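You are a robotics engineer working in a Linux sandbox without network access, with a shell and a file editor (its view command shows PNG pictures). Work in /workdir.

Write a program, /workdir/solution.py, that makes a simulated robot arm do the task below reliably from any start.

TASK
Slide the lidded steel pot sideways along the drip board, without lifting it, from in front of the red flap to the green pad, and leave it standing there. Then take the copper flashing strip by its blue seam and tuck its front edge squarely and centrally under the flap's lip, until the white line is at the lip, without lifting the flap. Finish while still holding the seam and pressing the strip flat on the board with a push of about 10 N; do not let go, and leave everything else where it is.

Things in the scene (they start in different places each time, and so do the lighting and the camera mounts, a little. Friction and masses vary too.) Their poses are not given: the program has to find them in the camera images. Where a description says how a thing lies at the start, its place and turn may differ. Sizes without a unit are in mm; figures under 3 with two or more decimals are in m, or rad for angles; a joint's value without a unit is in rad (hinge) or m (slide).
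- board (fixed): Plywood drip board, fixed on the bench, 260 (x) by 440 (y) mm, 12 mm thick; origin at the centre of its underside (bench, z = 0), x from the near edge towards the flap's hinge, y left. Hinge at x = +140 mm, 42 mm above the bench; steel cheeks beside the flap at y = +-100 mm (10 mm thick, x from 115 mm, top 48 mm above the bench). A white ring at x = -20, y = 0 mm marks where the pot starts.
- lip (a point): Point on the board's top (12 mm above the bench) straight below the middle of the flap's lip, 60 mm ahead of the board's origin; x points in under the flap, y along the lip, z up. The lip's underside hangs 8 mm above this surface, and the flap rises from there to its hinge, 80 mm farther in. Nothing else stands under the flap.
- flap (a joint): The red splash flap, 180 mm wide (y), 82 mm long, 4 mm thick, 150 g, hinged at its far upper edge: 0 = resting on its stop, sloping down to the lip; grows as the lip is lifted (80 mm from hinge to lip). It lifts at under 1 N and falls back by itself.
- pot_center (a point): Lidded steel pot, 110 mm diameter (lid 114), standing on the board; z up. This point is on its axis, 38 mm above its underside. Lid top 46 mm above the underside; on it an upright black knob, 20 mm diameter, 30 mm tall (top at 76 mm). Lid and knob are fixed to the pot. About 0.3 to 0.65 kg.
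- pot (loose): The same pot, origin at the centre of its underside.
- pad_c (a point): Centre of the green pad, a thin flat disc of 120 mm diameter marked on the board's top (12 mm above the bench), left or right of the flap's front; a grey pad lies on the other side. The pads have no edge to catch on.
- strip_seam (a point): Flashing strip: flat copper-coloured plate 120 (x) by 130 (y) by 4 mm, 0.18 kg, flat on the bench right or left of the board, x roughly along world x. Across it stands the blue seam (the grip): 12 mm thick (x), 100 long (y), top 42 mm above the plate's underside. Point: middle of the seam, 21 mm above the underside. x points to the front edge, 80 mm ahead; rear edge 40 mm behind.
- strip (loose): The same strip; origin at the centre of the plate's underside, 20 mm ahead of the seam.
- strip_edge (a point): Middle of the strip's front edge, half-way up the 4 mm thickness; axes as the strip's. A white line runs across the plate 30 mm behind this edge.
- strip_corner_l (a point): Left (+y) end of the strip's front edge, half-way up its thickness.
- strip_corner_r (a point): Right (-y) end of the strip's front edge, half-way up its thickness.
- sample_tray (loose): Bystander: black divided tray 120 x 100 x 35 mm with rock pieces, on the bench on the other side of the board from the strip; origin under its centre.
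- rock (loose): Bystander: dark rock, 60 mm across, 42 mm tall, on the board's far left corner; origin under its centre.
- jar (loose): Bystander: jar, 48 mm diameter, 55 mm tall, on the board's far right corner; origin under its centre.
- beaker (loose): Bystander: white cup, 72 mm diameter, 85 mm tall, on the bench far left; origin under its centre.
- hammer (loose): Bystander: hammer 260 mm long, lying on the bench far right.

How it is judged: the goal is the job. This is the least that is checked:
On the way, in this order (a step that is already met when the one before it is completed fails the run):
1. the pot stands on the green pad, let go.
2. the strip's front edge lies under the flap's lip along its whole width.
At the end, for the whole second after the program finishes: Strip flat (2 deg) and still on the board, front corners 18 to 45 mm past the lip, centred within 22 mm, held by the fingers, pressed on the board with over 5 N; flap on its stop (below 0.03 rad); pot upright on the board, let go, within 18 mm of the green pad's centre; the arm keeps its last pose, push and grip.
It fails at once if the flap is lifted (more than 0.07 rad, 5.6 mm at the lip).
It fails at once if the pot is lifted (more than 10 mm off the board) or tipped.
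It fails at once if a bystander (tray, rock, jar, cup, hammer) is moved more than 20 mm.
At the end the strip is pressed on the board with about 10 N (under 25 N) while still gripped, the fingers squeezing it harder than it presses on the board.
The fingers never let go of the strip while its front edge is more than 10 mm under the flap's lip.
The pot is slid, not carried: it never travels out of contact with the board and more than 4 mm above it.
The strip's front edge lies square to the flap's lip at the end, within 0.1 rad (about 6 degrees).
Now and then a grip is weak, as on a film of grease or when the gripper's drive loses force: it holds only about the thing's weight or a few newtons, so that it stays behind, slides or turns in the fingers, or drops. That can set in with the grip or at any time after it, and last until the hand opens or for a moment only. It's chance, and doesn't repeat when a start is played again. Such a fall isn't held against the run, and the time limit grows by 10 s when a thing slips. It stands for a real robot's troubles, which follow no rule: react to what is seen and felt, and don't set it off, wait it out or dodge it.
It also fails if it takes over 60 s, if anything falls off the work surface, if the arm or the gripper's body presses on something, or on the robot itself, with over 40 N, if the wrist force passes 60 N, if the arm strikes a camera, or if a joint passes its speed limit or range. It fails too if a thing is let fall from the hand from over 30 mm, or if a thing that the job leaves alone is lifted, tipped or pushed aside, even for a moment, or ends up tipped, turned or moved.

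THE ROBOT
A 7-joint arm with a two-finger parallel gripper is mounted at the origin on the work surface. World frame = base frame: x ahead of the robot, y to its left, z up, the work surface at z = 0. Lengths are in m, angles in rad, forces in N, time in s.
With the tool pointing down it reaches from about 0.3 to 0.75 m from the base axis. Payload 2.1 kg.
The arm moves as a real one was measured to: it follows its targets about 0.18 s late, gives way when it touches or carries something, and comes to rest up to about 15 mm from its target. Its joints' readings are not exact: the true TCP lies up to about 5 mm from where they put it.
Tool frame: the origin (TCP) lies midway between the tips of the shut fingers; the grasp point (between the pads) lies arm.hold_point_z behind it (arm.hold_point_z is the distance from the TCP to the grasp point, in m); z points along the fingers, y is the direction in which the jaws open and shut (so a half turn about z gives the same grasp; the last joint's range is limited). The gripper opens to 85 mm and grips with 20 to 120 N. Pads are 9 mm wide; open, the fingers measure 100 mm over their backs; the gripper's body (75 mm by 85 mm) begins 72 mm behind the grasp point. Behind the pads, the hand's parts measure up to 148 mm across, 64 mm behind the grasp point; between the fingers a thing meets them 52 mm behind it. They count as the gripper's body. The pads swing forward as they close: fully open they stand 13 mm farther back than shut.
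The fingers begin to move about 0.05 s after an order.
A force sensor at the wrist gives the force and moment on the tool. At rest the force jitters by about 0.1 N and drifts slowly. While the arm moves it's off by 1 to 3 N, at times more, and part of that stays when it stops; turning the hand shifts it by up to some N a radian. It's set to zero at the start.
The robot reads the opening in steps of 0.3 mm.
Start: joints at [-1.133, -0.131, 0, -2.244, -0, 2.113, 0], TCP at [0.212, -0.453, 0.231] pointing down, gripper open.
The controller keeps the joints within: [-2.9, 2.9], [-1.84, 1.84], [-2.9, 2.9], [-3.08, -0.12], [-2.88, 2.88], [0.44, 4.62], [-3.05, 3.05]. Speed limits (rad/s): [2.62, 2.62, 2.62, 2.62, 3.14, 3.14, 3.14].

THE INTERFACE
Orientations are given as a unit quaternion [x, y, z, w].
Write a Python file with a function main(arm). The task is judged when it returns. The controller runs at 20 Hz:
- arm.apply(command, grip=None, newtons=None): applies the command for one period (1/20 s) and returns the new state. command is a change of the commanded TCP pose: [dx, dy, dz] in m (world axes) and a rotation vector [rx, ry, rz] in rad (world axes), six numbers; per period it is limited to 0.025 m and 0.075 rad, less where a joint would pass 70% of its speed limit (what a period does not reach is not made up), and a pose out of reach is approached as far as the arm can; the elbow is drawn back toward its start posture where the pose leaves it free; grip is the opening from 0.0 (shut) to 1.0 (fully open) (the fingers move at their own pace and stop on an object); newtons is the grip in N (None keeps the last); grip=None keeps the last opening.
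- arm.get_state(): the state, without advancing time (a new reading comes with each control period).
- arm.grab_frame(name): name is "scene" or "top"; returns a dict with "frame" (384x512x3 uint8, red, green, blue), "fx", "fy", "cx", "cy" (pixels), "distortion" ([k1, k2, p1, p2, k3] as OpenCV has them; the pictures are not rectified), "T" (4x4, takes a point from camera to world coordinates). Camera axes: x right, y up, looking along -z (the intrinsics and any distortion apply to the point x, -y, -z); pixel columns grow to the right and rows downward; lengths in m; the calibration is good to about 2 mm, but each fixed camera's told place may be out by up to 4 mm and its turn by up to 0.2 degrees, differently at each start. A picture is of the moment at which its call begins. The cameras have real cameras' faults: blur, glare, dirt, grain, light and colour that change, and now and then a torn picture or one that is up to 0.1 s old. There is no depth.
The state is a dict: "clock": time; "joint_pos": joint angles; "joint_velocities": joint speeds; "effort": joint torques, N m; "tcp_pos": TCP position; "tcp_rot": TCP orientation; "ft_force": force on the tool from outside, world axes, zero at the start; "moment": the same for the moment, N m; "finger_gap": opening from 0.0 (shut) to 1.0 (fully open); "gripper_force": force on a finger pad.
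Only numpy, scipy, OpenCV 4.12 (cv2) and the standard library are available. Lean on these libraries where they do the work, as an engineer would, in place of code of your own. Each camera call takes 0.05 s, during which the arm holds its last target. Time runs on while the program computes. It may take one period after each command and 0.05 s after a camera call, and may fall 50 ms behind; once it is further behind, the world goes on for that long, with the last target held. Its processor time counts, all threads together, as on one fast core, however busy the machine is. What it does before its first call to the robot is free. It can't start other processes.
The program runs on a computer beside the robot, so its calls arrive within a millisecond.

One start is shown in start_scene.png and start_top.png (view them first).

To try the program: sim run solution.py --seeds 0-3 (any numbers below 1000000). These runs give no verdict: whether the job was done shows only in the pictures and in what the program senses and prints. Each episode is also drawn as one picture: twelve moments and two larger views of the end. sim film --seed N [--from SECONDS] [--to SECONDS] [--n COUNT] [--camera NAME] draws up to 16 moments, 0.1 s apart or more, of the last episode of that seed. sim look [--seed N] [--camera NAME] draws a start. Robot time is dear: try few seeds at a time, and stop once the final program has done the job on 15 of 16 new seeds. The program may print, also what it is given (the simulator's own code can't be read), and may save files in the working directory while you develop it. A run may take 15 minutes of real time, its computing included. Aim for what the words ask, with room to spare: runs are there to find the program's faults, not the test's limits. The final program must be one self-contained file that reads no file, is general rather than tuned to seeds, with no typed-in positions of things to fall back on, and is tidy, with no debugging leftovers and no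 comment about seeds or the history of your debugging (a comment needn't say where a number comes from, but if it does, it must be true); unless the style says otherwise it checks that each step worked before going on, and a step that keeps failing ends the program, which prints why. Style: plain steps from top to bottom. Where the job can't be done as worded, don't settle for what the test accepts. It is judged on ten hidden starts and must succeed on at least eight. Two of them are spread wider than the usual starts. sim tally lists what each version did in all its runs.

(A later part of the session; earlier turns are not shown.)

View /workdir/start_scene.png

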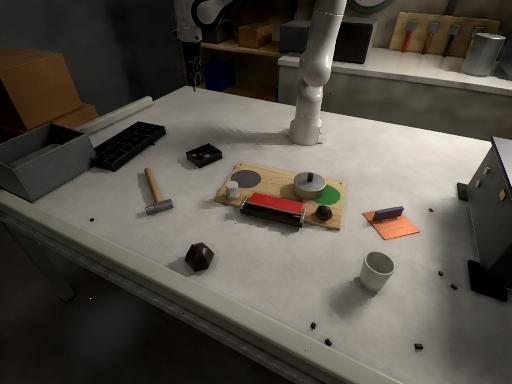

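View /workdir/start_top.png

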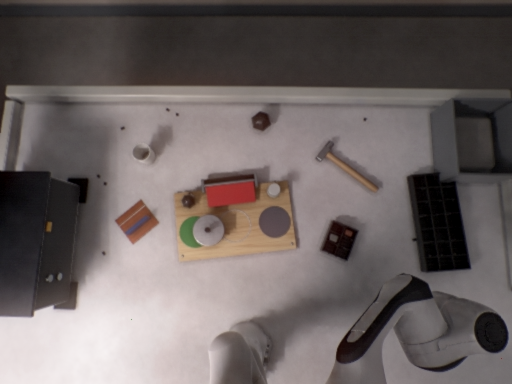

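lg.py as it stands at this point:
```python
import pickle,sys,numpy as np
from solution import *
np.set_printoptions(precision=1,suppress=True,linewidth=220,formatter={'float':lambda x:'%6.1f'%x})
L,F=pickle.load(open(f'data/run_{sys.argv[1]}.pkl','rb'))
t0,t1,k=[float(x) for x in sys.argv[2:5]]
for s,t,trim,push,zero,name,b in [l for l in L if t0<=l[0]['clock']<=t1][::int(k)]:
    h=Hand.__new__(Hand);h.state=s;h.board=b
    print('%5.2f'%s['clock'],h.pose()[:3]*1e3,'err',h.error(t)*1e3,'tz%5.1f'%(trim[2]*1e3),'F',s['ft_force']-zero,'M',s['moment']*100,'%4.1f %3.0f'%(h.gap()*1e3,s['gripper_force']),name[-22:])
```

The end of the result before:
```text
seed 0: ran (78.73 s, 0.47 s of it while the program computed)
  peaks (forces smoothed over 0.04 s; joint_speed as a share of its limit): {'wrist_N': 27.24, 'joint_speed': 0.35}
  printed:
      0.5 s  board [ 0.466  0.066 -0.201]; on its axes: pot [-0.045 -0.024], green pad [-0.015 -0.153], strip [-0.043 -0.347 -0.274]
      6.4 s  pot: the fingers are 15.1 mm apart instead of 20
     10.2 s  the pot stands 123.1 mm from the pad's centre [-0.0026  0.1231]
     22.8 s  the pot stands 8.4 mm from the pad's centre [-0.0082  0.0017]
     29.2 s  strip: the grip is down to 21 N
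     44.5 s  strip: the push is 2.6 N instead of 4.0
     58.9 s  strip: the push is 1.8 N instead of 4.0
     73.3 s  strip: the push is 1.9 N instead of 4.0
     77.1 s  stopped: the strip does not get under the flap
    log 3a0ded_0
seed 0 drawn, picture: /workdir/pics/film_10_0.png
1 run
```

```bash
cd /workdir; python3 lg.py 3a0ded_0 3.5 7 2;echo; python3 lg.py 3a0ded_0 13 20 2; echo; python3 lg.py 3a0ded_0 27 29.3 2;echo;  python3 lg.py 3a0ded_0 35.5 44.6 3
```

View /workdir/pics/film_10_0.png

```text
 3.52 [ -46.6  -22.4   60.0] err [   0.9   -2.1    9.0   -3.9   -5.7    0.9] tz -0.5 F [  -1.8   -0.2   -0.2] M [   0.7    8.7    1.8] 84.9   0 slide_pot/settle
 3.62 [ -45.9  -22.3   61.0] err [   0.3   -2.1    8.0   -3.9   -3.4    1.0] tz  2.3 F [  -1.9   -0.4   -0.5] M [   0.4    9.0    1.7] 84.9   0 slide_pot/settle
 3.72 [ -44.5  -22.4   63.0] err [  -1.1   -1.7    6.0   -3.4    1.5    1.6] tz  4.7 F [  -1.9   -0.5   -0.3] M [   0.1   10.2    1.3] 84.9   0 slide_pot/settle
 3.82 [ -42.7  -22.6   65.6] err [  -2.8   -1.2    3.4   -2.7    7.8    2.3] tz  6.4 F [  -1.3   -0.4   -0.2] M [   0.0    9.4    1.3] 84.9   0 slide_pot/settle
 3.92 [ -41.3  -22.6   68.1] err [  -4.2   -0.8    0.9   -2.0   13.1    2.7] tz  7.3 F [  -1.6   -0.4   -0.4] M [   0.7    9.4    1.0] 84.9   0 slide_pot/settle
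 4.02 [ -41.2  -22.9   69.8] err [  -4.3   -0.5   -0.8   -1.1   13.7    2.7] tz  7.4 F [  -1.9   -0.1    0.1] M [   0.6   10.6    1.7] 84.9   0 slide_pot/settle
 4.12 [ -42.0  -23.3   70.8] err [  -3.4   -0.3   -1.8   -0.2   11.2    2.2] tz  7.1 F [  -1.6   -0.5   -0.0] M [   0.2   10.9    1.5] 84.9   0 slide_pot/settle
 4.22 [ -43.1  -23.8   71.1] err [  -2.2   -0.1   -2.1    0.5    7.5    1.4] tz  6.5 F [  -1.5   -0.4    0.1] M [   0.1    9.9    1.0] 84.9   0 slide_pot/settle
 4.32 [ -44.2  -24.1   70.9] err [  -1.1    0.1   -1.9    1.0    4.0    0.5] tz  5.8 F [  -1.5   -0.3   -0.2] M [   1.4   10.1    1.7] 84.9   0 slide_pot/settle
 4.42 [ -45.0  -24.5   70.6] err [  -0.3    0.3   -1.6    1.3    1.5   -0.3] tz  5.3 F [  -1.8   -0.3   -0.2] M [   0.8    9.5    1.9] 84.9   0 slide_pot/settle
 4.52 [ -45.5  -24.8   70.3] err [   0.4    0.5   -1.3    1.5    0.1   -0.9] tz  4.8 F [   0.1   -0.1    0.0] M [   0.9    9.2    0.9] 84.9   0 slide_pot/grasp
 4.62 [ -45.9  -25.0   70.1] err [   0.8    0.6   -1.1    1.6   -0.5   -1.6] tz  4.4 F [   0.1   -0.2   -0.1] M [  -0.5    8.4    1.6] 71.8   0 slide_pot/grasp
 4.72 [ -46.2  -25.1   69.9] err [   1.0    0.6   -0.9    1.5   -0.9   -2.1] tz  4.1 F [   0.0   -0.1    0.1] M [   0.3    8.2    0.9] 56.7   0 slide_pot/grasp
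 4.82 [ -46.3  -25.1   69.9] err [   1.1    0.6   -0.9    1.4   -1.1   -2.6] tz  3.8 F [   0.0   -0.1    0.1] M [   0.6    8.3    0.6] 41.9   0 slide_pot/grasp
 4.92 [ -46.3  -25.1   69.9] err [   1.1    0.6   -0.9    1.3   -1.0   -2.6] tz  3.5 F [   0.2    1.2    0.5] M [  50.7    2.9    2.0] 26.7   1 slide_pot/grasp
 5.02 [ -46.4  -24.6   70.2] err [   1.2    0.1   -1.2    1.8   -0.4   -2.9] tz  3.2 F [  -0.0   -0.0    0.8] M [  11.6    2.0    1.3] 17.1  30 slide_pot/grasp
 5.12 [ -46.4  -24.6   70.3] err [   1.2    0.1   -1.3    1.5   -0.4   -1.9] tz  2.8 F [   0.6    0.1   -1.5] M [   8.8  -10.6    1.8] 17.1  29 slide_pot/grasp
 5.22 [ -46.4  -24.7   70.3] err [   1.2    0.1   -1.3    1.2   -0.5   -1.2] tz  2.0 F [   0.7    0.1   -1.3] M [  11.8  -10.6    2.9] 17.1  29 slide_pot/press
 5.32 [ -46.5  -24.7   70.3] err [   1.2    0.2   -1.3    1.2   -0.5   -0.6] tz  1.0 F [   0.6    0.2   -1.2] M [  14.2  -10.0    2.2] 17.1  30 slide_pot/press
 5.42 [ -46.5  -24.7   70.3] err [   1.3    0.2   -1.3    1.3   -0.5   -0.2] tz -0.0 F [   0.6    0.3   -1.1] M [  17.6  -10.1    3.1] 17.1  30 slide_pot/press
 5.52 [ -46.5  -24.8   70.3] err [   1.3    0.2   -1.3    1.5   -0.5    0.2] tz -1.0 F [   0.6    0.3   -0.8] M [  20.1  -11.6    2.6] 17.1  30 slide_pot/press
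 5.62 [ -46.6  -24.8   70.2] err [   1.3    0.2   -1.2    1.6   -0.6    0.3] tz -1.9 F [   0.5    0.4   -0.0] M [  20.9   -8.2    2.9] 17.1  30 slide_pot/press
 5.72 [ -46.6  -24.8   70.2] err [   1.4    0.2   -1.2    1.7   -0.6    0.3] tz -2.7 F [   0.5    0.5    0.4] M [  22.6   -5.8    2.8] 17.1  30 slide_pot/press
 5.82 [ -46.6  -24.8   70.2] err [   1.4    0.2   -1.2    1.7   -0.6    0.4] tz -3.4 F [   0.5    0.5    1.1] M [  22.5   -2.7    2.1] 17.1  30 slide_pot/press
 5.92 [ -46.6  -24.8   70.2] err [   1.4    0.2   -1.2    1.6   -0.6    0.3] tz -4.0 F [   0.4    0.5    1.5] M [  21.7    0.0    1.9] 17.1  30 slide_pot/press
 6.02 [ -46.6  -24.8   70.2] err [   1.4    0.2   -1.2    1.5   -0.6    0.3] tz -4.4 F [  -0.1    0.5    2.1] M [  21.5    9.7    2.8] 17.1  30 slide_pot/press
 6.12 [ -46.6  -24.8   70.2] err [   1.3    0.2   -1.2    1.3   -0.6    0.2] tz -4.8 F [  -0.3    0.5    2.5] M [  20.5   17.0    2.5] 17.1  30 slide_pot/press
 6.22 [ -46.6  -24.8   70.2] err [   1.3    0.2   -1.2    1.1   -0.6    0.1] tz -5.1 F [  -0.6    0.4    2.9] M [  20.1   24.3    3.0] 17.1  30 slide_pot/press
 6.32 [ -46.5  -24.8   70.2] err [   1.3    0.2   -1.2    0.8   -0.7    0.1] tz -5.3 F [  -0.7    0.4    3.2] M [  18.3   29.8    2.2] 17.1  30 slide_pot/press
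 6.42 [ -48.5  -25.0   68.8] err [   3.3    0.1    0.2    1.4   -5.5   -0.6] tz -5.0 F [  -0.8    0.1   -0.2] M [   0.6   14.0    1.0]  2.9   0 release/wait
 6.52 [ -48.1  -25.3   67.1] err [   3.0    0.5    1.9    1.0   -5.2    0.2] tz -5.0 F [  -0.3   -0.3    0.1] M [   1.3    7.4    1.5]  0.0   0 release/wait
 6.62 [ -47.4  -26.0   66.1] err [   2.4    1.2    2.9    0.6   -4.1    1.7] tz -5.0 F [  -0.1   -0.1    0.2] M [   1.1    8.7    2.3]  0.0   0 release/wait
 6.72 [ -46.8  -26.2   65.6] err [   1.9    1.6    0.2    0.2   -2.6    2.4] tz -1.7 F [   0.1   -0.2    0.4] M [   0.6    7.3    1.4]  0.0   0 release
 6.82 [ -46.3  -26.0   65.6] err [   1.4    1.5    0.2    0.0   -1.0    1.9] tz -1.7 F [  -0.0   -0.1    0.2] M [   0.6    8.8    1.6] 13.4   0 release/wait
 6.92 [ -46.1  -25.5   65.7] err [   1.0    1.0    0.1   -0.1    0.3    0.7] tz -1.6 F [  -0.3   -0.0    0.5] M [   1.0    9.6    1.1] 28.2   0 release/wait

13.02 [ -17.4  -28.3   60.3] err [  -0.9   -1.9    8.7   -1.9   -3.8   -2.5] tz  2.2 F [   3.0   -0.6   -0.0] M [  -5.0   -7.3   -0.8] 84.9   0 slide_pot/settle
13.12 [ -15.9  -28.6   62.5] err [  -2.3   -1.3    6.5   -0.6    1.3   -1.9] tz  4.8 F [   2.5    0.0    0.3] M [  -4.2   -7.2    0.4] 84.9   0 slide_pot/settle
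13.22 [ -14.2  -29.0   65.4] err [  -3.9   -0.5    3.6    1.1    7.8   -1.2] tz  6.6 F [   2.7   -0.4    0.5] M [  -4.8   -8.0    0.1] 84.9   0 slide_pot/settle
13.32 [ -13.2  -29.6   68.0] err [  -4.8    0.2    1.0    2.8   13.4   -0.7] tz  7.6 F [   2.8   -0.6    0.3] M [  -4.8   -5.9    0.3] 84.9   0 slide_pot/settle
13.42 [ -13.5  -30.3   69.8] err [  -4.3    0.8   -0.8    4.5   15.0   -0.5] tz  7.7 F [   2.7   -0.0    0.5] M [  -3.7   -5.0   -0.2] 84.9   0 slide_pot/settle
13.52 [ -14.8  -31.0   70.7] err [  -2.9    1.3   -1.7    5.9   12.9   -0.5] tz  7.4 F [   2.4    0.2    0.4] M [  -4.0   -4.9    0.1] 84.9   0 slide_pot/settle
13.62 [ -16.3  -31.5   70.9] err [  -1.4    1.5   -1.9    6.9    9.3   -0.7] tz  6.8 F [   2.6   -0.1    0.1] M [  -3.7   -5.7    0.3] 84.9   0 slide_pot/settle
13.72 [ -17.5  -31.9   70.6] err [  -0.1    1.6   -1.6    7.3    5.5   -0.8] tz  6.2 F [   2.7   -0.1    0.1] M [  -3.0   -6.8    0.3] 84.9   0 slide_pot/settle
13.82 [ -18.3  -32.1   70.3] err [   0.8    1.6   -1.3    7.6    2.8   -0.9] tz  5.7 F [   2.8   -0.4    0.2] M [  -3.5   -8.6    0.0] 84.9   0 slide_pot/settle
13.92 [ -18.8  -32.2   70.2] err [   1.2    1.7   -1.2    7.7    1.3   -0.8] tz  5.3 F [   2.7   -0.3    0.2] M [  -3.6   -7.9    0.7] 84.9   0 slide_pot/settle
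14.02 [ -18.9  -32.3   70.1] err [   1.4    1.7   -1.1    7.6    0.8   -0.8] tz  5.0 F [   2.7   -0.2    0.4] M [  -2.4   -7.8   -0.3] 84.9   0 slide_pot/settle
14.12 [ -18.9  -32.3   70.1] err [   1.4    1.7   -1.1    7.6    0.7   -0.8] tz  4.6 F [   0.2   -0.0   -0.3] M [  -2.5   -9.0   -0.3] 79.1   0 slide_pot/grasp
14.22 [ -18.9  -32.2   70.1] err [   1.4    1.6   -1.1    7.6    0.7   -0.8] tz  4.2 F [   0.2    0.0   -0.2] M [  -3.7   -9.0   -0.1] 64.2   0 slide_pot/grasp
14.32 [ -18.9  -32.2   70.1] err [   1.4    1.6   -1.1    7.4    0.7   -0.8] tz  3.9 F [   0.0    0.1   -0.1] M [  -2.8   -7.9    0.1] 49.4   0 slide_pot/grasp
14.42 [ -19.0  -32.0   70.1] err [   1.4    1.4   -1.1    6.6    0.7    0.3] tz  3.5 F [   0.2    0.1   -0.1] M [  -3.1   -8.4   -0.2] 34.3   0 slide_pot/grasp
14.52 [ -18.5  -31.9   70.5] err [   0.9    1.4   -1.5    5.5    2.0    2.4] tz  3.1 F [  -0.3    0.2    4.7] M [   3.2   19.0    2.1] 19.5   3 slide_pot/grasp
14.62 [ -18.6  -31.9   70.8] err [   1.0    1.3   -1.8    4.5    1.8    4.3] tz  2.6 F [  -0.1   -0.8   -0.4] M [ -25.9  -12.4    2.1] 17.7  31 slide_pot/grasp
14.72 [ -18.6  -31.8   70.8] err [   1.0    1.3   -1.8    3.7    1.8    5.7] tz  2.0 F [   0.0   -0.8   -0.6] M [ -28.0  -15.3    1.4] 17.7  31 slide_pot/grasp
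14.82 [ -18.6  -31.7   70.8] err [   1.0    1.2   -1.8    3.1    1.7    6.7] tz  1.1 F [   0.0   -0.8   -0.9] M [ -30.6  -19.0    0.5] 17.7  31 slide_pot/press
14.92 [ -18.7  -31.6   70.8] err [   1.0    1.1   -1.8    2.6    1.7    7.2] tz  0.1 F [   0.1   -1.1   -0.6] M [ -35.4  -17.6    1.0] 17.7  31 slide_pot/press
15.02 [ -18.7  -31.5   70.8] err [   1.0    1.0   -1.8    2.4    1.6    7.4] tz -0.8 F [  -0.1   -1.2    0.1] M [ -39.9  -14.7    0.2] 17.7  31 slide_pot/press
15.12 [ -18.7  -31.5   70.7] err [   1.0    1.0   -1.7    2.3    1.6    7.4] tz -1.5 F [  -0.1   -1.3    0.7] M [ -44.5  -12.4   -0.1] 17.7  31 slide_pot/press
15.22 [ -18.7  -31.5   70.7] err [   1.0    1.0   -1.7    2.3    1.5    7.4] tz -2.1 F [  -0.2   -1.5    1.2] M [ -48.9  -10.7   -0.4] 17.7  31 slide_pot/press
15.32 [ -18.7  -31.5   70.7] err [   1.0    1.0   -1.7    2.3    1.5    7.4] tz -2.7 F [  -0.2   -1.7    1.7] M [ -52.6  -10.1    0.3] 17.7  31 slide_pot/press
15.42 [ -18.7  -31.5   70.7] err [   1.0    0.9   -1.7    2.2    1.5    7.4] tz -3.1 F [  -0.3   -1.8    2.0] M [ -57.0   -9.7   -0.5] 17.7  31 slide_pot/press
15.52 [ -18.8  -31.4   70.7] err [   1.1    0.9   -1.7    2.2    1.5    7.3] tz -3.5 F [  -0.2   -2.0    2.3] M [ -59.8  -11.6    0.1] 17.7  31 slide_pot/press
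15.62 [ -18.8  -31.4   70.7] err [   1.1    0.9   -1.7    2.1    1.5    7.1] tz -3.8 F [   0.1   -2.0    2.6] M [ -62.3  -13.8    0.1] 17.7  31 slide_pot/press
15.72 [ -18.8  -31.4   70.7] err [   1.1    0.8   -1.7    1.9    1.4    6.0] tz -4.1 F [   0.2   -2.0    2.7] M [ -65.9  -17.5   -2.1] 17.7  31 slide_pot/press
15.82 [ -18.8  -31.3   70.7] err [   1.1    0.8   -1.7    1.4    1.3    4.8] tz -4.4 F [   0.2   -2.1    2.9] M [ -66.9  -19.4   -3.3] 17.7  31 slide_pot/press
15.92 [ -18.8  -31.3   70.7] err [   1.1    0.7   -1.7    0.9    1.3    3.5] tz -4.6 F [   0.2   -2.1    2.9] M [ -67.3  -21.5   -3.7] 17.7  31 slide_pot/press
16.02 [ -18.9  -31.2   70.7] err [   1.1    0.6   -1.7    0.5    1.2    2.2] tz -4.8 F [   0.2   -2.1    3.1] M [ -68.5  -23.9   -3.9] 17.7  31 slide_pot/press
16.12 [ -18.9  -31.1   70.7] err [   1.1    0.5   -1.7    0.3    1.2    0.9] tz -5.0 F [   0.4   -2.1    3.3] M [ -69.6  -25.3   -3.1] 17.7  31 slide_pot/press
16.22 [ -18.9  -31.0   70.7] err [   1.1    0.4   -1.7    0.1    1.2   -0.0] tz -5.1 F [   0.3   -2.2    3.4] M [ -71.2  -25.3   -2.9] 17.7  31 slide_pot/press
16.32 [ -18.9  -30.9   70.7] err [   1.1    0.1   -1.7    0.1    1.2   -0.6] tz -5.2 F [   0.3   -2.1    3.5] M [ -72.0  -25.7   -3.7] 17.7  31 slide_pot/move
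16.42 [ -18.9  -30.9   70.6] err [   0.8   -1.7   -1.6    0.0    1.2   -0.8] tz -5.3 F [   0.3   -2.0    3.7] M [ -62.9  -25.2   -4.1] 17.7  31 slide_pot/move
16.52 [ -18.9  -31.0   70.6] err [   0.1   -5.3   -1.6   -0.6    1.1   -0.9] tz -5.4 F [   0.2   -0.7    3.8] M [ -31.9  -24.2   -5.5] 17.7  31 slide_pot/move
16.62 [ -18.9  -31.0   70.6] err [  -0.9  -10.5   -1.6   -2.1    0.9   -1.3] tz -5.4 F [   0.2    1.0    3.7] M [  17.5  -23.0   -3.9] 17.7  31 slide_pot/move
16.72 [ -18.7  -31.6   70.6] err [  -2.2  -16.6   -1.6   -4.1    0.8   -2.9] tz -5.4 F [  -0.5    2.9    3.8] M [  56.5   -6.5    1.0] 17.7  31 slide_pot/move
16.82 [ -17.9  -34.5   70.6] err [  -3.9  -21.8   -1.6   -5.2    0.7   -5.0] tz -5.5 F [  -0.0    3.1    3.8] M [  60.3  -12.8    2.2] 17.7  31 slide_pot/move
16.92 [ -16.2  -40.7   70.6] err [  -6.0  -24.5   -1.6   -5.3    0.8   -5.3] tz -5.6 F [  -0.0    2.7    3.1] M [  58.6  -13.5    2.0] 17.7  31 slide_pot/move
17.02 [ -13.8  -49.7   70.6] err [  -8.3  -25.1   -1.6   -5.5    0.9   -4.0] tz -5.7 F [  -0.1    2.6    3.7] M [  58.1  -15.2    0.9] 17.7  31 slide_pot/move
17.12 [ -11.1  -61.4   70.6] err [ -10.5  -23.5   -1.6   -5.6    0.9   -1.2] tz -5.7 F [   0.1    3.4    6.2] M [  69.1  -16.6    2.4] 17.7  31 slide_pot/move
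17.22 [  -8.5  -74.5   70.5] err [ -12.4  -20.7   -1.5   -5.7    0.9    1.8] tz -5.2 F [   0.2    3.1    7.0] M [  81.7  -18.2    1.6] 17.7  31 slide_pot/move
17.32 [  -6.5  -87.6   70.5] err [ -13.6  -17.8   -1.5   -5.8    0.9    4.1] tz -4.4 F [   0.4    3.3    7.6] M [  81.4  -30.1    1.0] 17.7  31 slide_pot/move
17.42 [  -6.3 -100.6   70.5] err [ -13.1  -15.0   -1.5   -6.0    0.3    5.8] tz -3.8 F [   0.8    2.9    6.2] M [  71.7  -46.4    1.7] 17.7  31 slide_pot/move
17.52 [  -7.8 -113.0   70.5] err [ -10.8  -12.3   -1.5   -6.5   -0.9    7.0] tz -3.4 F [   1.5    3.2    5.4] M [  59.8  -55.1    1.5] 17.7  31 slide_pot/move
17.62 [ -10.5 -124.2   70.5] err [  -7.3  -10.0   -1.5   -7.4   -2.4    7.6] tz -3.1 F [   1.6    2.7    5.6] M [  49.4  -61.0    2.7] 17.7  31 slide_pot/move
17.72 [ -13.6 -133.6   70.5] err [  -3.6   -8.2   -1.5   -8.4   -3.9    7.4] tz -2.8 F [   0.4    2.3    5.3] M [  41.9  -64.4    3.4] 17.7  31 slide_pot/move
17.82 [ -16.5 -141.1   70.5] err [  -0.3   -6.6   -1.5   -8.9   -5.1    6.2] tz -2.6 F [   1.2    1.5    5.0] M [  39.0  -63.6    3.7] 17.7  31 slide_pot/move
17.92 [ -18.5 -146.9   70.5] err [   2.2   -5.0   -1.5   -7.6   -5.7    3.7] tz -2.4 F [   1.2    2.3    4.8] M [  41.8  -59.0    3.1] 17.7  31 slide_pot/move
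18.02 [ -19.6 -150.8   70.5] err [   3.7   -3.2   -1.5   -5.6   -5.5    1.2] tz -2.2 F [   0.5    2.1    4.8] M [  45.0  -53.0    3.4] 17.7  31 slide_pot/move
18.12 [ -19.9 -153.0   70.5] err [   4.4   -1.3   -1.5   -3.7   -5.0   -0.7] tz -2.0 F [   0.7    2.3    5.0] M [  52.9  -42.7    2.9] 17.7  31 slide_pot/settle
18.22 [ -19.9 -153.8   70.5] err [   4.5   -0.6   -1.5   -2.5   -4.9   -1.9] tz -1.8 F [   0.2    2.2    5.2] M [  57.6  -29.7    2.6] 17.7  31 slide_pot/settle
18.32 [ -19.8 -153.9   70.6] err [   4.5   -0.5   -1.6   -1.8   -4.9   -2.9] tz -1.6 F [  -0.0    2.4    5.1] M [  56.6  -20.5    1.6] 17.7  31 slide_pot/settle
18.42 [ -19.8 -154.0   70.6] err [   4.5   -0.4   -1.6   -1.5   -4.8   -3.2] tz -1.4 F [  -0.3    2.5    4.8] M [  58.2  -15.5    2.0] 17.7  31 slide_pot/settle
18.52 [ -19.7 -154.2   70.6] err [   4.4   -0.2   -1.6   -1.3   -4.5   -3.0] tz -1.3 F [  -0.3    2.2    3.8] M [  51.4  -14.9    3.6] 17.7  31 slide_pot/settle
18.62 [ -19.5 -154.6   70.6] err [   4.3    0.3   -1.6   -1.0   -4.0   -2.4] tz -1.4 F [   0.0    1.9    1.8] M [  38.2  -23.2    2.8] 17.7  31 slide_pot/settle
18.72 [ -19.4 -155.3   70.7] err [   4.3    1.0   -1.7   -0.5   -3.3   -1.5] tz -1.9 F [  -0.0    1.6    1.3] M [  33.5  -20.5    3.7] 17.7  31 slide_pot/settle
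18.82 [ -19.2 -155.6   70.7] err [   4.2    1.4   -1.7   -0.3   -2.6   -0.7] tz -2.4 F [  -0.4    1.8    1.4] M [  33.2   -8.8    3.7] 17.7  31 slide_pot/settle
< truncated lines 96-98 >
... err [   4.0    1.4   -1.7    0.1   -2.1   -1.0] tz -3.7 F [  -1.8    0.8    2.9] M [  11.0   31.6    2.2] 17.7  31 slide_pot/settle
19.22 [ -18.8 -155.6   70.7] err [   3.8    1.4   -1.7    0.3   -1.5   -1.1] tz -4.0 F [  -2.0    0.6    3.2] M [   3.8   39.2    1.4] 17.7  31 slide_pot/settle
19.32 [ -18.6 -155.5   70.6] err [   3.6    1.4   -1.6    0.6   -0.9   -1.2] tz -4.1 F [  -2.2    0.3    3.4] M [  -2.9   46.1    0.7] 17.7  31 slide_pot/settle
19.42 [ -18.4 -155.5   70.6] err [   3.4    1.4   -1.6    0.8   -0.1   -1.4] tz -4.2 F [  -2.3   -0.0    3.7] M [  -9.0   50.7    0.8] 17.7  31 slide_pot/settle
19.52 [ -18.1 -155.4   70.6] err [   3.1    1.4   -1.6    1.1    0.7   -1.7] tz -4.3 F [  -2.2   -0.2    4.1] M [ -15.7   52.8    1.1] 17.7  31 slide_pot/settle
19.62 [ -17.9 -155.3   70.6] err [   2.9    1.3   -1.6    1.3    1.3   -2.0] tz -3.9 F [  -2.1   -0.3    4.2] M [ -22.0   53.3    0.4] 17.7  31 release/wait
19.72 [ -17.8 -155.2   70.6] err [   2.7    1.3   -1.6    1.5    1.7   -2.2] tz -3.1 F [  -2.1   -0.7    3.8] M [ -29.7   48.5    0.5] 17.7  31 release/wait
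19.82 [ -17.7 -155.2   70.7] err [   2.7    1.2   -1.7    1.6    1.9   -2.3] tz -2.3 F [  -1.8   -1.0    3.3] M [ -37.4   41.6   -0.6] 17.7  31 release/wait
19.92 [ -17.7 -155.1   70.7] err [   2.6    1.2   -0.0    1.7    2.0   -2.5] tz -3.7 F [  -1.5   -1.2    2.7] M [ -43.8   33.5    0.2] 17.7  31 release

27.02 [ -44.3 -345.1   12.5] err [   0.7   -1.5   -0.5   -6.1   -2.8    2.5] tz  6.3 F [   0.1   -0.2    0.1] M [  -9.6  -11.7    0.6] 19.5   0 pick_up_strip/grasp
27.12 [ -43.2 -345.5   13.5] err [  -0.3   -1.0   -1.5   -3.9    0.4    3.0] tz  6.1 F [   0.6    0.2   -1.3] M [ -10.8  -14.3    0.7]  9.6  70 pick_up_strip/grasp
27.22 [ -43.7 -345.3   13.3] err [   0.1   -1.3   -1.3   -4.1    0.1    3.6] tz  5.6 F [  -0.2    0.3   -0.3] M [ -13.2  -21.1    0.4]  9.6  70 pick_up_strip/grasp
27.32 [ -43.6 -345.3   13.1] err [   0.1   -1.2   -0.5   -2.8    1.8    3.8] tz  5.2 F [  -0.2    0.6    0.1] M [  -5.6  -13.6    1.4]  9.6  70 carry_strip/move
27.42 [ -43.6 -345.4   13.0] err [   0.0   -1.1    4.1   -2.2    2.6    3.8] tz  4.9 F [  -0.1    0.5   -0.1] M [  -5.4  -13.0    1.8]  9.6  70 carry_strip/move
27.52 [ -43.4 -345.5   13.3] err [  -0.1   -1.0   12.4   -1.9    3.2    3.9] tz  4.6 F [   0.1    0.5   -2.0] M [  -6.2   -5.7    0.4]  9.6  70 carry_strip/move
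27.62 [ -42.4 -346.0   15.3] err [  -1.0   -0.3   22.5   -0.0    6.0    4.2] tz  5.3 F [   0.0    0.3   -2.3] M [  -8.1   -6.5   -0.0]  9.6  70 carry_strip/move
27.72 [ -41.9 -346.2   21.2] err [  -1.5   -0.1   30.8   -0.0    7.2    3.9] tz  7.5 F [  -0.2    0.5   -3.0] M [  -7.4   -6.3    0.7]  9.6  70 carry_strip/move
27.82 [ -42.0 -345.9   32.5] err [  -1.4   -0.4   34.9   -1.6    6.2    2.3] tz 11.0 F [   0.2    0.5   -2.5] M [  -7.7   -5.7    0.3]  9.6  70 carry_strip/move
27.92 [ -42.5 -345.3   48.8] err [  -1.0   -1.0   33.5   -3.1    5.4    0.4] tz 14.9 F [   0.7   -0.7   -2.8] M [  -9.1   -6.5    0.4]  9.6  70 carry_strip/move
28.02 [ -43.4 -344.7   68.3] err [  -0.3   -1.8   27.3   -3.4    5.8   -1.1] tz 18.1 F [   0.6    0.4   -1.9] M [  -8.2   -7.2    0.6]  9.6  70 carry_strip/move
28.12 [ -44.2 -344.4   88.5] err [   0.4   -2.3   17.5   -2.5    7.1   -2.0] tz 19.7 F [  -0.1    0.4   -1.4] M [  -8.2   -4.5    0.6]  9.6  70 carry_strip/move
28.22 [ -44.8 -344.3  106.4] err [   1.0   -2.4    6.3   -0.6    8.7   -2.3] tz 19.5 F [  -0.6    0.8   -1.1] M [  -6.8   -5.0   -0.4]  9.6  70 carry_strip/move
28.32 [ -45.5 -344.5  119.4] err [   1.8   -2.4   -4.4    1.6    9.6   -2.0] tz 17.4 F [  -0.4    0.6   -0.5] M [  -6.7   -5.1    0.4]  9.6  70 carry_strip/move
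28.42 [ -46.2 -344.8  125.8] err [   0.8   -1.9  -10.8    3.1    9.1   19.9] tz 14.2 F [  -0.5    0.2   -0.3] M [  -6.7   -4.3    0.8]  9.6  70 carry_strip/move
28.52 [ -47.1 -345.1  126.2] err [  -2.8   -0.8  -11.2    4.2    6.0   75.3] tz 10.5 F [  -0.1   -0.2   -1.8] M [  -8.2   -7.6   -0.2]  9.6  70 carry_strip/move
28.62 [ -48.2 -345.8  125.5] err [  -7.5    0.8  -10.5    7.3    0.7  133.2] tz  7.0 F [   0.1    0.3   -1.9] M [  -7.8   -7.2    0.4]  9.6  70 carry_strip/move
28.72 [ -49.9 -345.9  123.7] err [ -11.2    1.7   -8.7    7.9   -4.5  153.8] tz  3.7 F [   0.5    0.8   -1.6] M [  -7.5  -11.1    0.6]  9.6  70 carry_strip/move
28.82 [ -54.0 -345.2  120.6] err [ -10.6    0.8   -5.6    4.2  -11.4  129.8] tz  1.2 F [   0.0   -0.3   -2.0] M [  -4.3   -9.5    0.9]  9.6  70 carry_strip/move
28.92 [ -59.4 -345.0  116.9] err [  -5.6    0.2   -1.9   -2.1  -18.5   73.6] tz -0.3 F [  -0.1    0.6   -1.9] M [  -3.9   -7.6   -0.2]  9.6  70 carry_strip/move
29.02 [ -63.7 -345.8  113.7] err [  -0.4    4.5    1.3   -5.8  -21.1   30.3] tz -0.7 F [  -0.2    0.7   -1.3] M [  -6.8   -4.7    0.0]  9.6  70 carry_strip/move
29.12 [ -65.8 -345.8  111.2] err [   3.4   12.8    3.8   -6.2  -20.2    1.8] tz -0.1 F [   0.0    0.6   -1.5] M [  -6.2   -6.7    0.5]  9.6  69 carry_strip/move
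29.22 [ -67.1 -344.2  108.9] err [   5.5   16.8    6.1   -5.1  -18.7  -14.5] tz  1.4 F [  -0.5   -0.6   -1.6] M [ -12.6   -5.8    0.2] 11.3  15 release

35.52 [ -72.6 -342.3   12.4] err [   1.8   -1.5   -0.4   -5.0   -6.4   -0.3] tz  6.2 F [  -0.1   -0.1    0.2] M [  -4.5   -7.0   -0.8] 41.9   0 pick_up_strip/grasp
35.67 [ -71.4 -342.6   12.8] err [   0.8   -0.9   -0.8   -2.2   -3.2    1.3] tz  6.0 F [   0.7    0.0    0.8] M [  -6.9  -38.1    0.6] 19.5   0 pick_up_strip/grasp
35.82 [ -70.5 -343.0   13.5] err [  -0.1   -0.3   -1.5    0.3   -0.2    1.5] tz  5.5 F [   0.1   -0.1   -1.6] M [  -5.4   -6.6   -0.6]  9.6  70 pick_up_strip/grasp
35.97 [ -70.8 -343.0   13.2] err [   0.2   -0.4   -0.6    1.0    0.7    1.8] tz  4.8 F [  -0.5    0.4    1.5] M [  11.7  -11.0    1.4]  9.6  71 carry_strip/move
36.12 [ -70.8 -343.0   13.2] err [   0.2   -0.4    7.7    1.2    1.0    1.8] tz  4.2 F [  -0.2    0.1   -0.5] M [   2.4  -15.1    0.2]  9.6  70 carry_strip/move
36.27 [ -69.8 -343.6   15.2] err [  -0.6    0.4   22.5    3.3    3.5    1.9] tz  4.8 F [  -0.5   -0.1   -2.1] M [  -4.5   -5.6    0.3]  9.6  70 carry_strip/move
36.42 [ -69.9 -343.8   25.7] err [  -0.5    0.6   34.0    3.0    2.0    2.0] tz  8.7 F [  -0.7    0.5   -2.8] M [  -3.3   -5.2    0.6]  9.6  70 carry_strip/move
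36.57 [ -70.9 -343.8   48.1] err [   0.5    0.3   34.3    2.4   -1.1    2.1] tz 14.7 F [  -0.0    0.4   -2.0] M [  -2.3   -5.5    0.5]  9.6  70 carry_strip/move
36.72 [ -72.0 -343.7   77.9] err [   1.5    0.0   23.3    4.8   -0.9    2.1] tz 19.3 F [  -0.3   -0.2   -1.8] M [  -2.3   -4.1   -0.5]  9.6  70 carry_strip/move
36.87 [ -72.4 -343.6  106.3] err [   1.9   -0.1    6.4    9.0    1.9    1.9] tz 19.9 F [  -0.7   -0.3   -0.5] M [  -2.0   -4.6    0.0]  9.6  70 carry_strip/move
37.02 [ -73.2 -343.3  123.6] err [   2.6   -0.6   -8.6   12.0    4.1   -3.4] tz 16.3 F [   0.6    0.0   -0.3] M [  -1.6   -3.1   -0.3]  9.6  70 carry_strip/move
37.17 [ -74.0 -343.0  126.6] err [   3.4   -1.0  -11.6   11.5    2.9  -53.3] tz 10.8 F [  -0.0   -0.1   -1.3] M [  -1.8   -6.1    0.1]  9.6  70 carry_strip/move
37.32 [ -75.0 -342.6  124.6] err [   4.4   -1.0   -9.6    8.1   -0.9  -45.1] tz  5.5 F [   0.1   -0.2   -1.1] M [  -4.1   -5.5   -0.6]  9.6  70 carry_strip/move
37.47 [ -77.1 -341.5  119.9] err [   8.0    5.6   -4.9    0.9   -9.5  -22.6] tz  1.6 F [  -0.4   -0.3   -1.8] M [  -5.5   -5.0   -0.2]  9.6  70 carry_strip/move
37.62 [ -76.7 -338.0  115.5] err [  10.7   19.5   -0.5   -4.0  -14.6   -6.0] tz -0.0 F [  -0.7   -1.0   -2.0] M [ -13.0   -0.8    0.6]  9.6  70 carry_strip/move
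37.77 [ -70.3 -325.0  113.8] err [   7.5   33.7    1.2   -6.4  -12.9    3.4] tz  0.1 F [  -0.8   -1.6   -1.5] M [ -17.9   -2.5    0.6]  9.6  70 carry_strip/move
37.92 [ -61.4 -299.0  111.7] err [   0.7   42.2    3.3   -9.2  -11.0    4.1] tz  0.9 F [  -0.1   -1.7   -0.6] M [ -17.5   -9.0    1.1]  9.6  70 carry_strip/move
38.07 [ -56.8 -261.3  108.5] err [  -3.2   43.4    6.5  -12.3  -11.6    0.3] tz  3.1 F [   0.4   -0.1   -1.2] M [ -14.2  -11.2    0.4]  9.6  70 carry_strip/move
38.22 [ -57.9 -217.7  108.9] err [  -2.0   40.3    6.1  -10.6  -10.2   -3.6] tz  6.3 F [  -0.0   -0.7   -1.0] M [  -7.8   -9.1   -0.5]  9.6  70 carry_strip/move
38.37 [ -61.7 -173.8  112.8] err [   1.9   36.9    2.2   -2.3   -1.2   -5.2] tz  8.6 F [  -0.3   -0.7   -0.9] M [  -3.7   -7.2   -0.7]  9.6  70 carry_strip/move
38.52 [ -66.3 -133.0  116.9] err [   6.7   34.3   -1.9    7.2   10.2   -4.1] tz  9.0 F [  -0.4   -0.2   -0.8] M [  -0.7   -3.3   -0.1]  9.6  70 carry_strip/move
38.67 [ -70.5  -96.5  118.4] err [  11.1   31.8   -3.4   12.9   16.2   -1.3] tz  7.7 F [  -0.0    0.7   -2.0] M [   3.2   -4.2    0.8]  9.6  70 carry_strip/move
38.82 [ -76.7  -66.9  117.3] err [  17.4   29.6   -2.3   17.9   15.3    2.2] tz  6.3 F [  -0.5    1.1   -1.5] M [   3.8    1.3    0.2]  9.6  70 carry_strip/move
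38.97 [ -77.9  -41.8  118.5] err [  18.1   25.0   -3.5   20.3   19.2    4.8] tz  5.0 F [  -0.1    0.7   -1.2] M [   2.5    1.6    0.1]  9.6  70 carry_strip/move
39.12 [ -73.7  -18.5  119.4] err [  11.7   14.2   -4.4   10.2   20.0    7.5] tz  3.1 F [  -0.4    0.6   -1.6] M [   2.6   -1.3    0.5]  9.6  70 carry_strip/move
39.27 [ -68.0   -0.6  117.7] err [   3.3   -0.0   -3.6   -6.4   12.8   10.0] tz  1.2 F [   0.0    0.6   -1.9] M [   0.2   -6.9   -0.2]  9.6  70 carry_strip/move
39.42 [ -64.4    8.6  113.2] err [   1.0   -8.9  -12.0  -19.0   -0.3   10.9] tz  0.5 F [  -0.0    0.2   -0.7] M [   0.5  -11.0   -0.2]  9.6  70 carry_strip/move
39.57 [ -61.8    7.4  103.8] err [   4.2   -8.4  -25.9  -16.2  -12.8    8.6] tz  0.6 F [  -0.3    0.4   -0.7] M [  -2.6   -7.5   -0.0]  9.6  70 carry_strip/move
39.72 [ -55.9    2.4   85.7] err [   5.3   -3.5  -32.9   -5.8  -11.2    4.8] tz -1.5 F [   0.9   -0.4   -0.8] M [  -4.9   -8.9   -0.3]  9.6  70 carry_strip/move
39.87 [ -50.2   -1.5   60.1] err [   4.5    0.6  -24.5    1.2   -7.5    1.2] tz -5.5 F [   0.5   -0.6   -1.2] M [  -5.0  -11.1    0.0]  9.6  70 carry_strip/move
40.02 [ -48.2   -2.6   34.6] err [   3.6    2.0   -2.6   -0.0   -9.6   -0.3] tz -7.9 F [  -0.2    0.1   -2.4] M [  -5.6   -9.4   -0.5]  9.6  70 carry_strip/settle
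40.17 [ -43.2   -0.6   26.7] err [  -1.7    0.9    5.3   -2.9   -2.1    0.7] tz -5.9 F [   1.1    0.1   -0.4] M [  -4.7  -31.6    0.1]  9.6  70 carry_strip/settle
40.32 [ -42.7    1.6   26.3] err [  -2.6   -1.1    5.7   -2.6   -2.0    0.1] tz -3.4 F [  -0.1    0.1   -1.6] M [  -2.6   -7.3   -0.1]  9.6  70 carry_strip/settle
40.47 [ -43.1    2.6   26.1] err [  -2.4   -2.2    5.9   -1.5   -2.2   -1.3] tz -0.6 F [  -0.0    0.0   -0.4] M [  -5.4  -12.9   -1.2]  9.6  70 carry_strip/settle
40.62 [ -43.0    2.5   26.0] err [  -2.5   -2.0    6.0   -0.4   -2.1   -1.7] tz  2.2 F [  -0.3    0.3   -0.2] M [   6.6  -10.0    2.8]  9.6  70 carry_strip/settle
40.77 [ -42.7    2.2   26.2] err [  -2.7   -1.7    5.8    0.7   -1.5   -1.7] tz  5.1 F [  -0.2    0.3   -0.9] M [   3.2   -9.1    1.7]  9.6  70 carry_strip/settle
40.92 [ -41.8    1.4   26.9] err [  -3.4   -0.7    5.1    2.0    0.4   -0.3] tz  7.8 F [  -0.1    0.2   -1.5] M [  -2.5   -5.3   -0.2]  9.6  70 carry_strip/settle
41.07 [ -40.2    0.8   28.8] err [  -4.9    0.2    3.2    3.2    5.0    0.9] tz 10.0 F [  -0.1   -0.1   -1.4] M [  -2.3   -6.1    0.7]  9.6  70 carry_strip/settle
41.22 [ -39.4    0.4   31.1] err [  -5.6    0.7    0.9    5.3    7.3    0.7] tz 11.2 F [  -0.1   -0.1   -1.4] M [  -2.5   -6.0    0.6]  9.6  70 carry_strip/settle
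41.37 [ -40.0    0.4   33.0] err [  -5.0    0.6   -1.0    6.2    5.5    2.6] tz 11.3 F [   0.1    0.0   -1.6] M [  -2.0   -6.2    0.3]  9.6  70 carry_strip/settle
41.52 [ -41.2    1.0   33.9] err [  -3.9   -0.3   -1.9    5.0    2.5    6.9] tz 10.5 F [  -0.2    0.1    0.1] M [  -1.4   -6.2    0.5]  9.6  70 carry_strip/press
41.67 [ -43.2    1.2   33.4] err [  -2.0   -0.8   -1.4    3.5   -0.3   10.9] tz  9.3 F [  -0.1   -0.0    0.1] M [  -1.8   -7.0    0.7]  9.6  70 carry_strip/press
41.82 [ -45.6    0.6   32.2] err [   0.5   -0.7   -0.2    3.2   -4.4   13.5] tz  8.2 F [  -0.4   -0.1   -0.0] M [  -2.6   -6.7    0.3]  9.6  70 carry_strip/press
41.97 [ -47.2   -0.2   31.2] err [   2.2   -0.2    0.8    3.2   -7.5   11.4] tz  7.0 F [  -0.2   -0.2    0.1] M [  -2.7   -8.2   -0.2]  9.6  70 carry_strip/press
42.12 [ -47.8   -1.0   30.8] err [   2.9    0.5    1.2    2.9   -9.0    6.6] tz  5.8 F [  -0.1   -0.1    0.1] M [  -2.9   -7.2   -0.1]  9.6  70 carry_strip/press
42.27 [ -47.6   -1.5   30.7] err [   2.8    0.9    1.3    2.6   -8.5    2.1] tz  4.7 F [  -0.0   -0.1    0.2] M [  -3.3   -6.9    0.9]  9.6  70 carry_strip/press
42.42 [ -46.7   -1.2   30.7] err [   1.9    0.9    1.3    1.7   -4.2   -0.8] tz  3.5 F [  -0.3   -0.1    0.1] M [  -3.0   -7.5    0.2]  9.6  70 carry_strip/press
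42.57 [ -46.0   -0.8   30.7] err [   1.1    0.6    1.3    0.9    0.2   -2.1] tz  2.4 F [  -0.4   -0.2    0.2] M [  -2.3   -6.8   -0.3]  9.6  70 carry_strip/press
42.72 [ -45.7   -0.5   30.6] err [   0.8    0.3    1.4    0.4    2.8   -2.2] tz  1.3 F [  -0.2   -0.0    0.3] M [  -3.4   -6.1   -0.2]  9.6  70 carry_strip/press
42.87 [ -45.7   -0.4   30.5] err [   0.7    0.2    1.5    0.3    3.7   -1.8] tz  0.1 F [  -0.1    0.1    0.2] M [  -2.7   -6.2    0.5]  9.6  70 carry_strip/press
43.02 [ -45.7   -0.4   30.5] err [   0.7    0.3    1.5    0.4    3.7   -1.1] tz -1.0 F [  -0.2    0.0    0.2] M [  -2.3   -5.7    0.5]  9.6  70 carry_strip/press
43.17 [ -45.8   -0.5   30.3] err [   0.8    0.4    1.7    0.4    3.2   -0.4] tz -2.1 F [  -0.1    0.1    0.3] M [  -3.1   -6.1    0.2]  9.6  70 carry_strip/press
43.32 [ -46.2   -0.6   29.5] err [   1.3    0.4    2.5    0.4    1.9    0.2] tz -3.2 F [  -0.2   -0.1    0.5] M [  -3.5   -6.5    0.1]  9.6  70 carry_strip/press
43.47 [ -46.5   -0.6   28.3] err [   1.6    0.3    3.7    0.2    0.7    0.7] tz -4.4 F [  -0.1    0.0    0.1] M [  -2.4   -6.2   -0.0]  9.6  70 carry_strip/press
43.62 [ -46.8   -0.6   27.0] err [   1.8    0.3    5.0    0.1    0.1    0.7] tz -5.5 F [  -0.1    0.1    0.3] M [  -2.7   -5.8   -0.0]  9.6  70 carry_strip/press
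43.77 [ -46.7   -0.6   25.8] err [   1.7    0.3    6.2   -0.2    0.5    0.5] tz -6.6 F [  -0.8   -0.1    1.7] M [   1.1   -5.7    0.4]  9.6  70 carry_strip/press
43.92 [ -46.0   -0.4   25.6] err [   1.1    0.2    6.4   -0.5    2.7    0.1] tz -7.4 F [  -0.6   -0.1    1.4] M [  -0.1   -6.5    1.3]  9.6  70 carry_strip/press
44.07 [ -45.7   -0.3   25.5] err [   0.8    0.2    6.5   -0.5    3.7   -0.1] tz -8.1 F [  -0.6   -0.2    1.9] M [   0.2   -7.6    0.4]  9.6  70 carry_strip/press
44.22 [ -45.7   -0.3   25.4] err [   0.7    0.2    6.6   -0.4    4.0   -0.2] tz -8.7 F [  -0.7   -0.2    2.2] M [   1.7   -7.8    1.3]  9.6  70 carry_strip/press
44.37 [ -45.7   -0.3   25.3] err [   0.7    0.2    6.7   -0.3    3.9   -0.2] tz -9.2 F [  -0.8   -0.1    2.5] M [   1.7  -11.6    1.0]  9.6  71 carry_strip/press
44.52 [ -45.7   -0.4   25.3] err [   0.8    0.2    6.7   -0.3    3.8   -0.2] tz -9.2 F [  -0.6   -0.1    2.8] M [   2.1  -15.1    1.7]  9.6  71 release/wait
```

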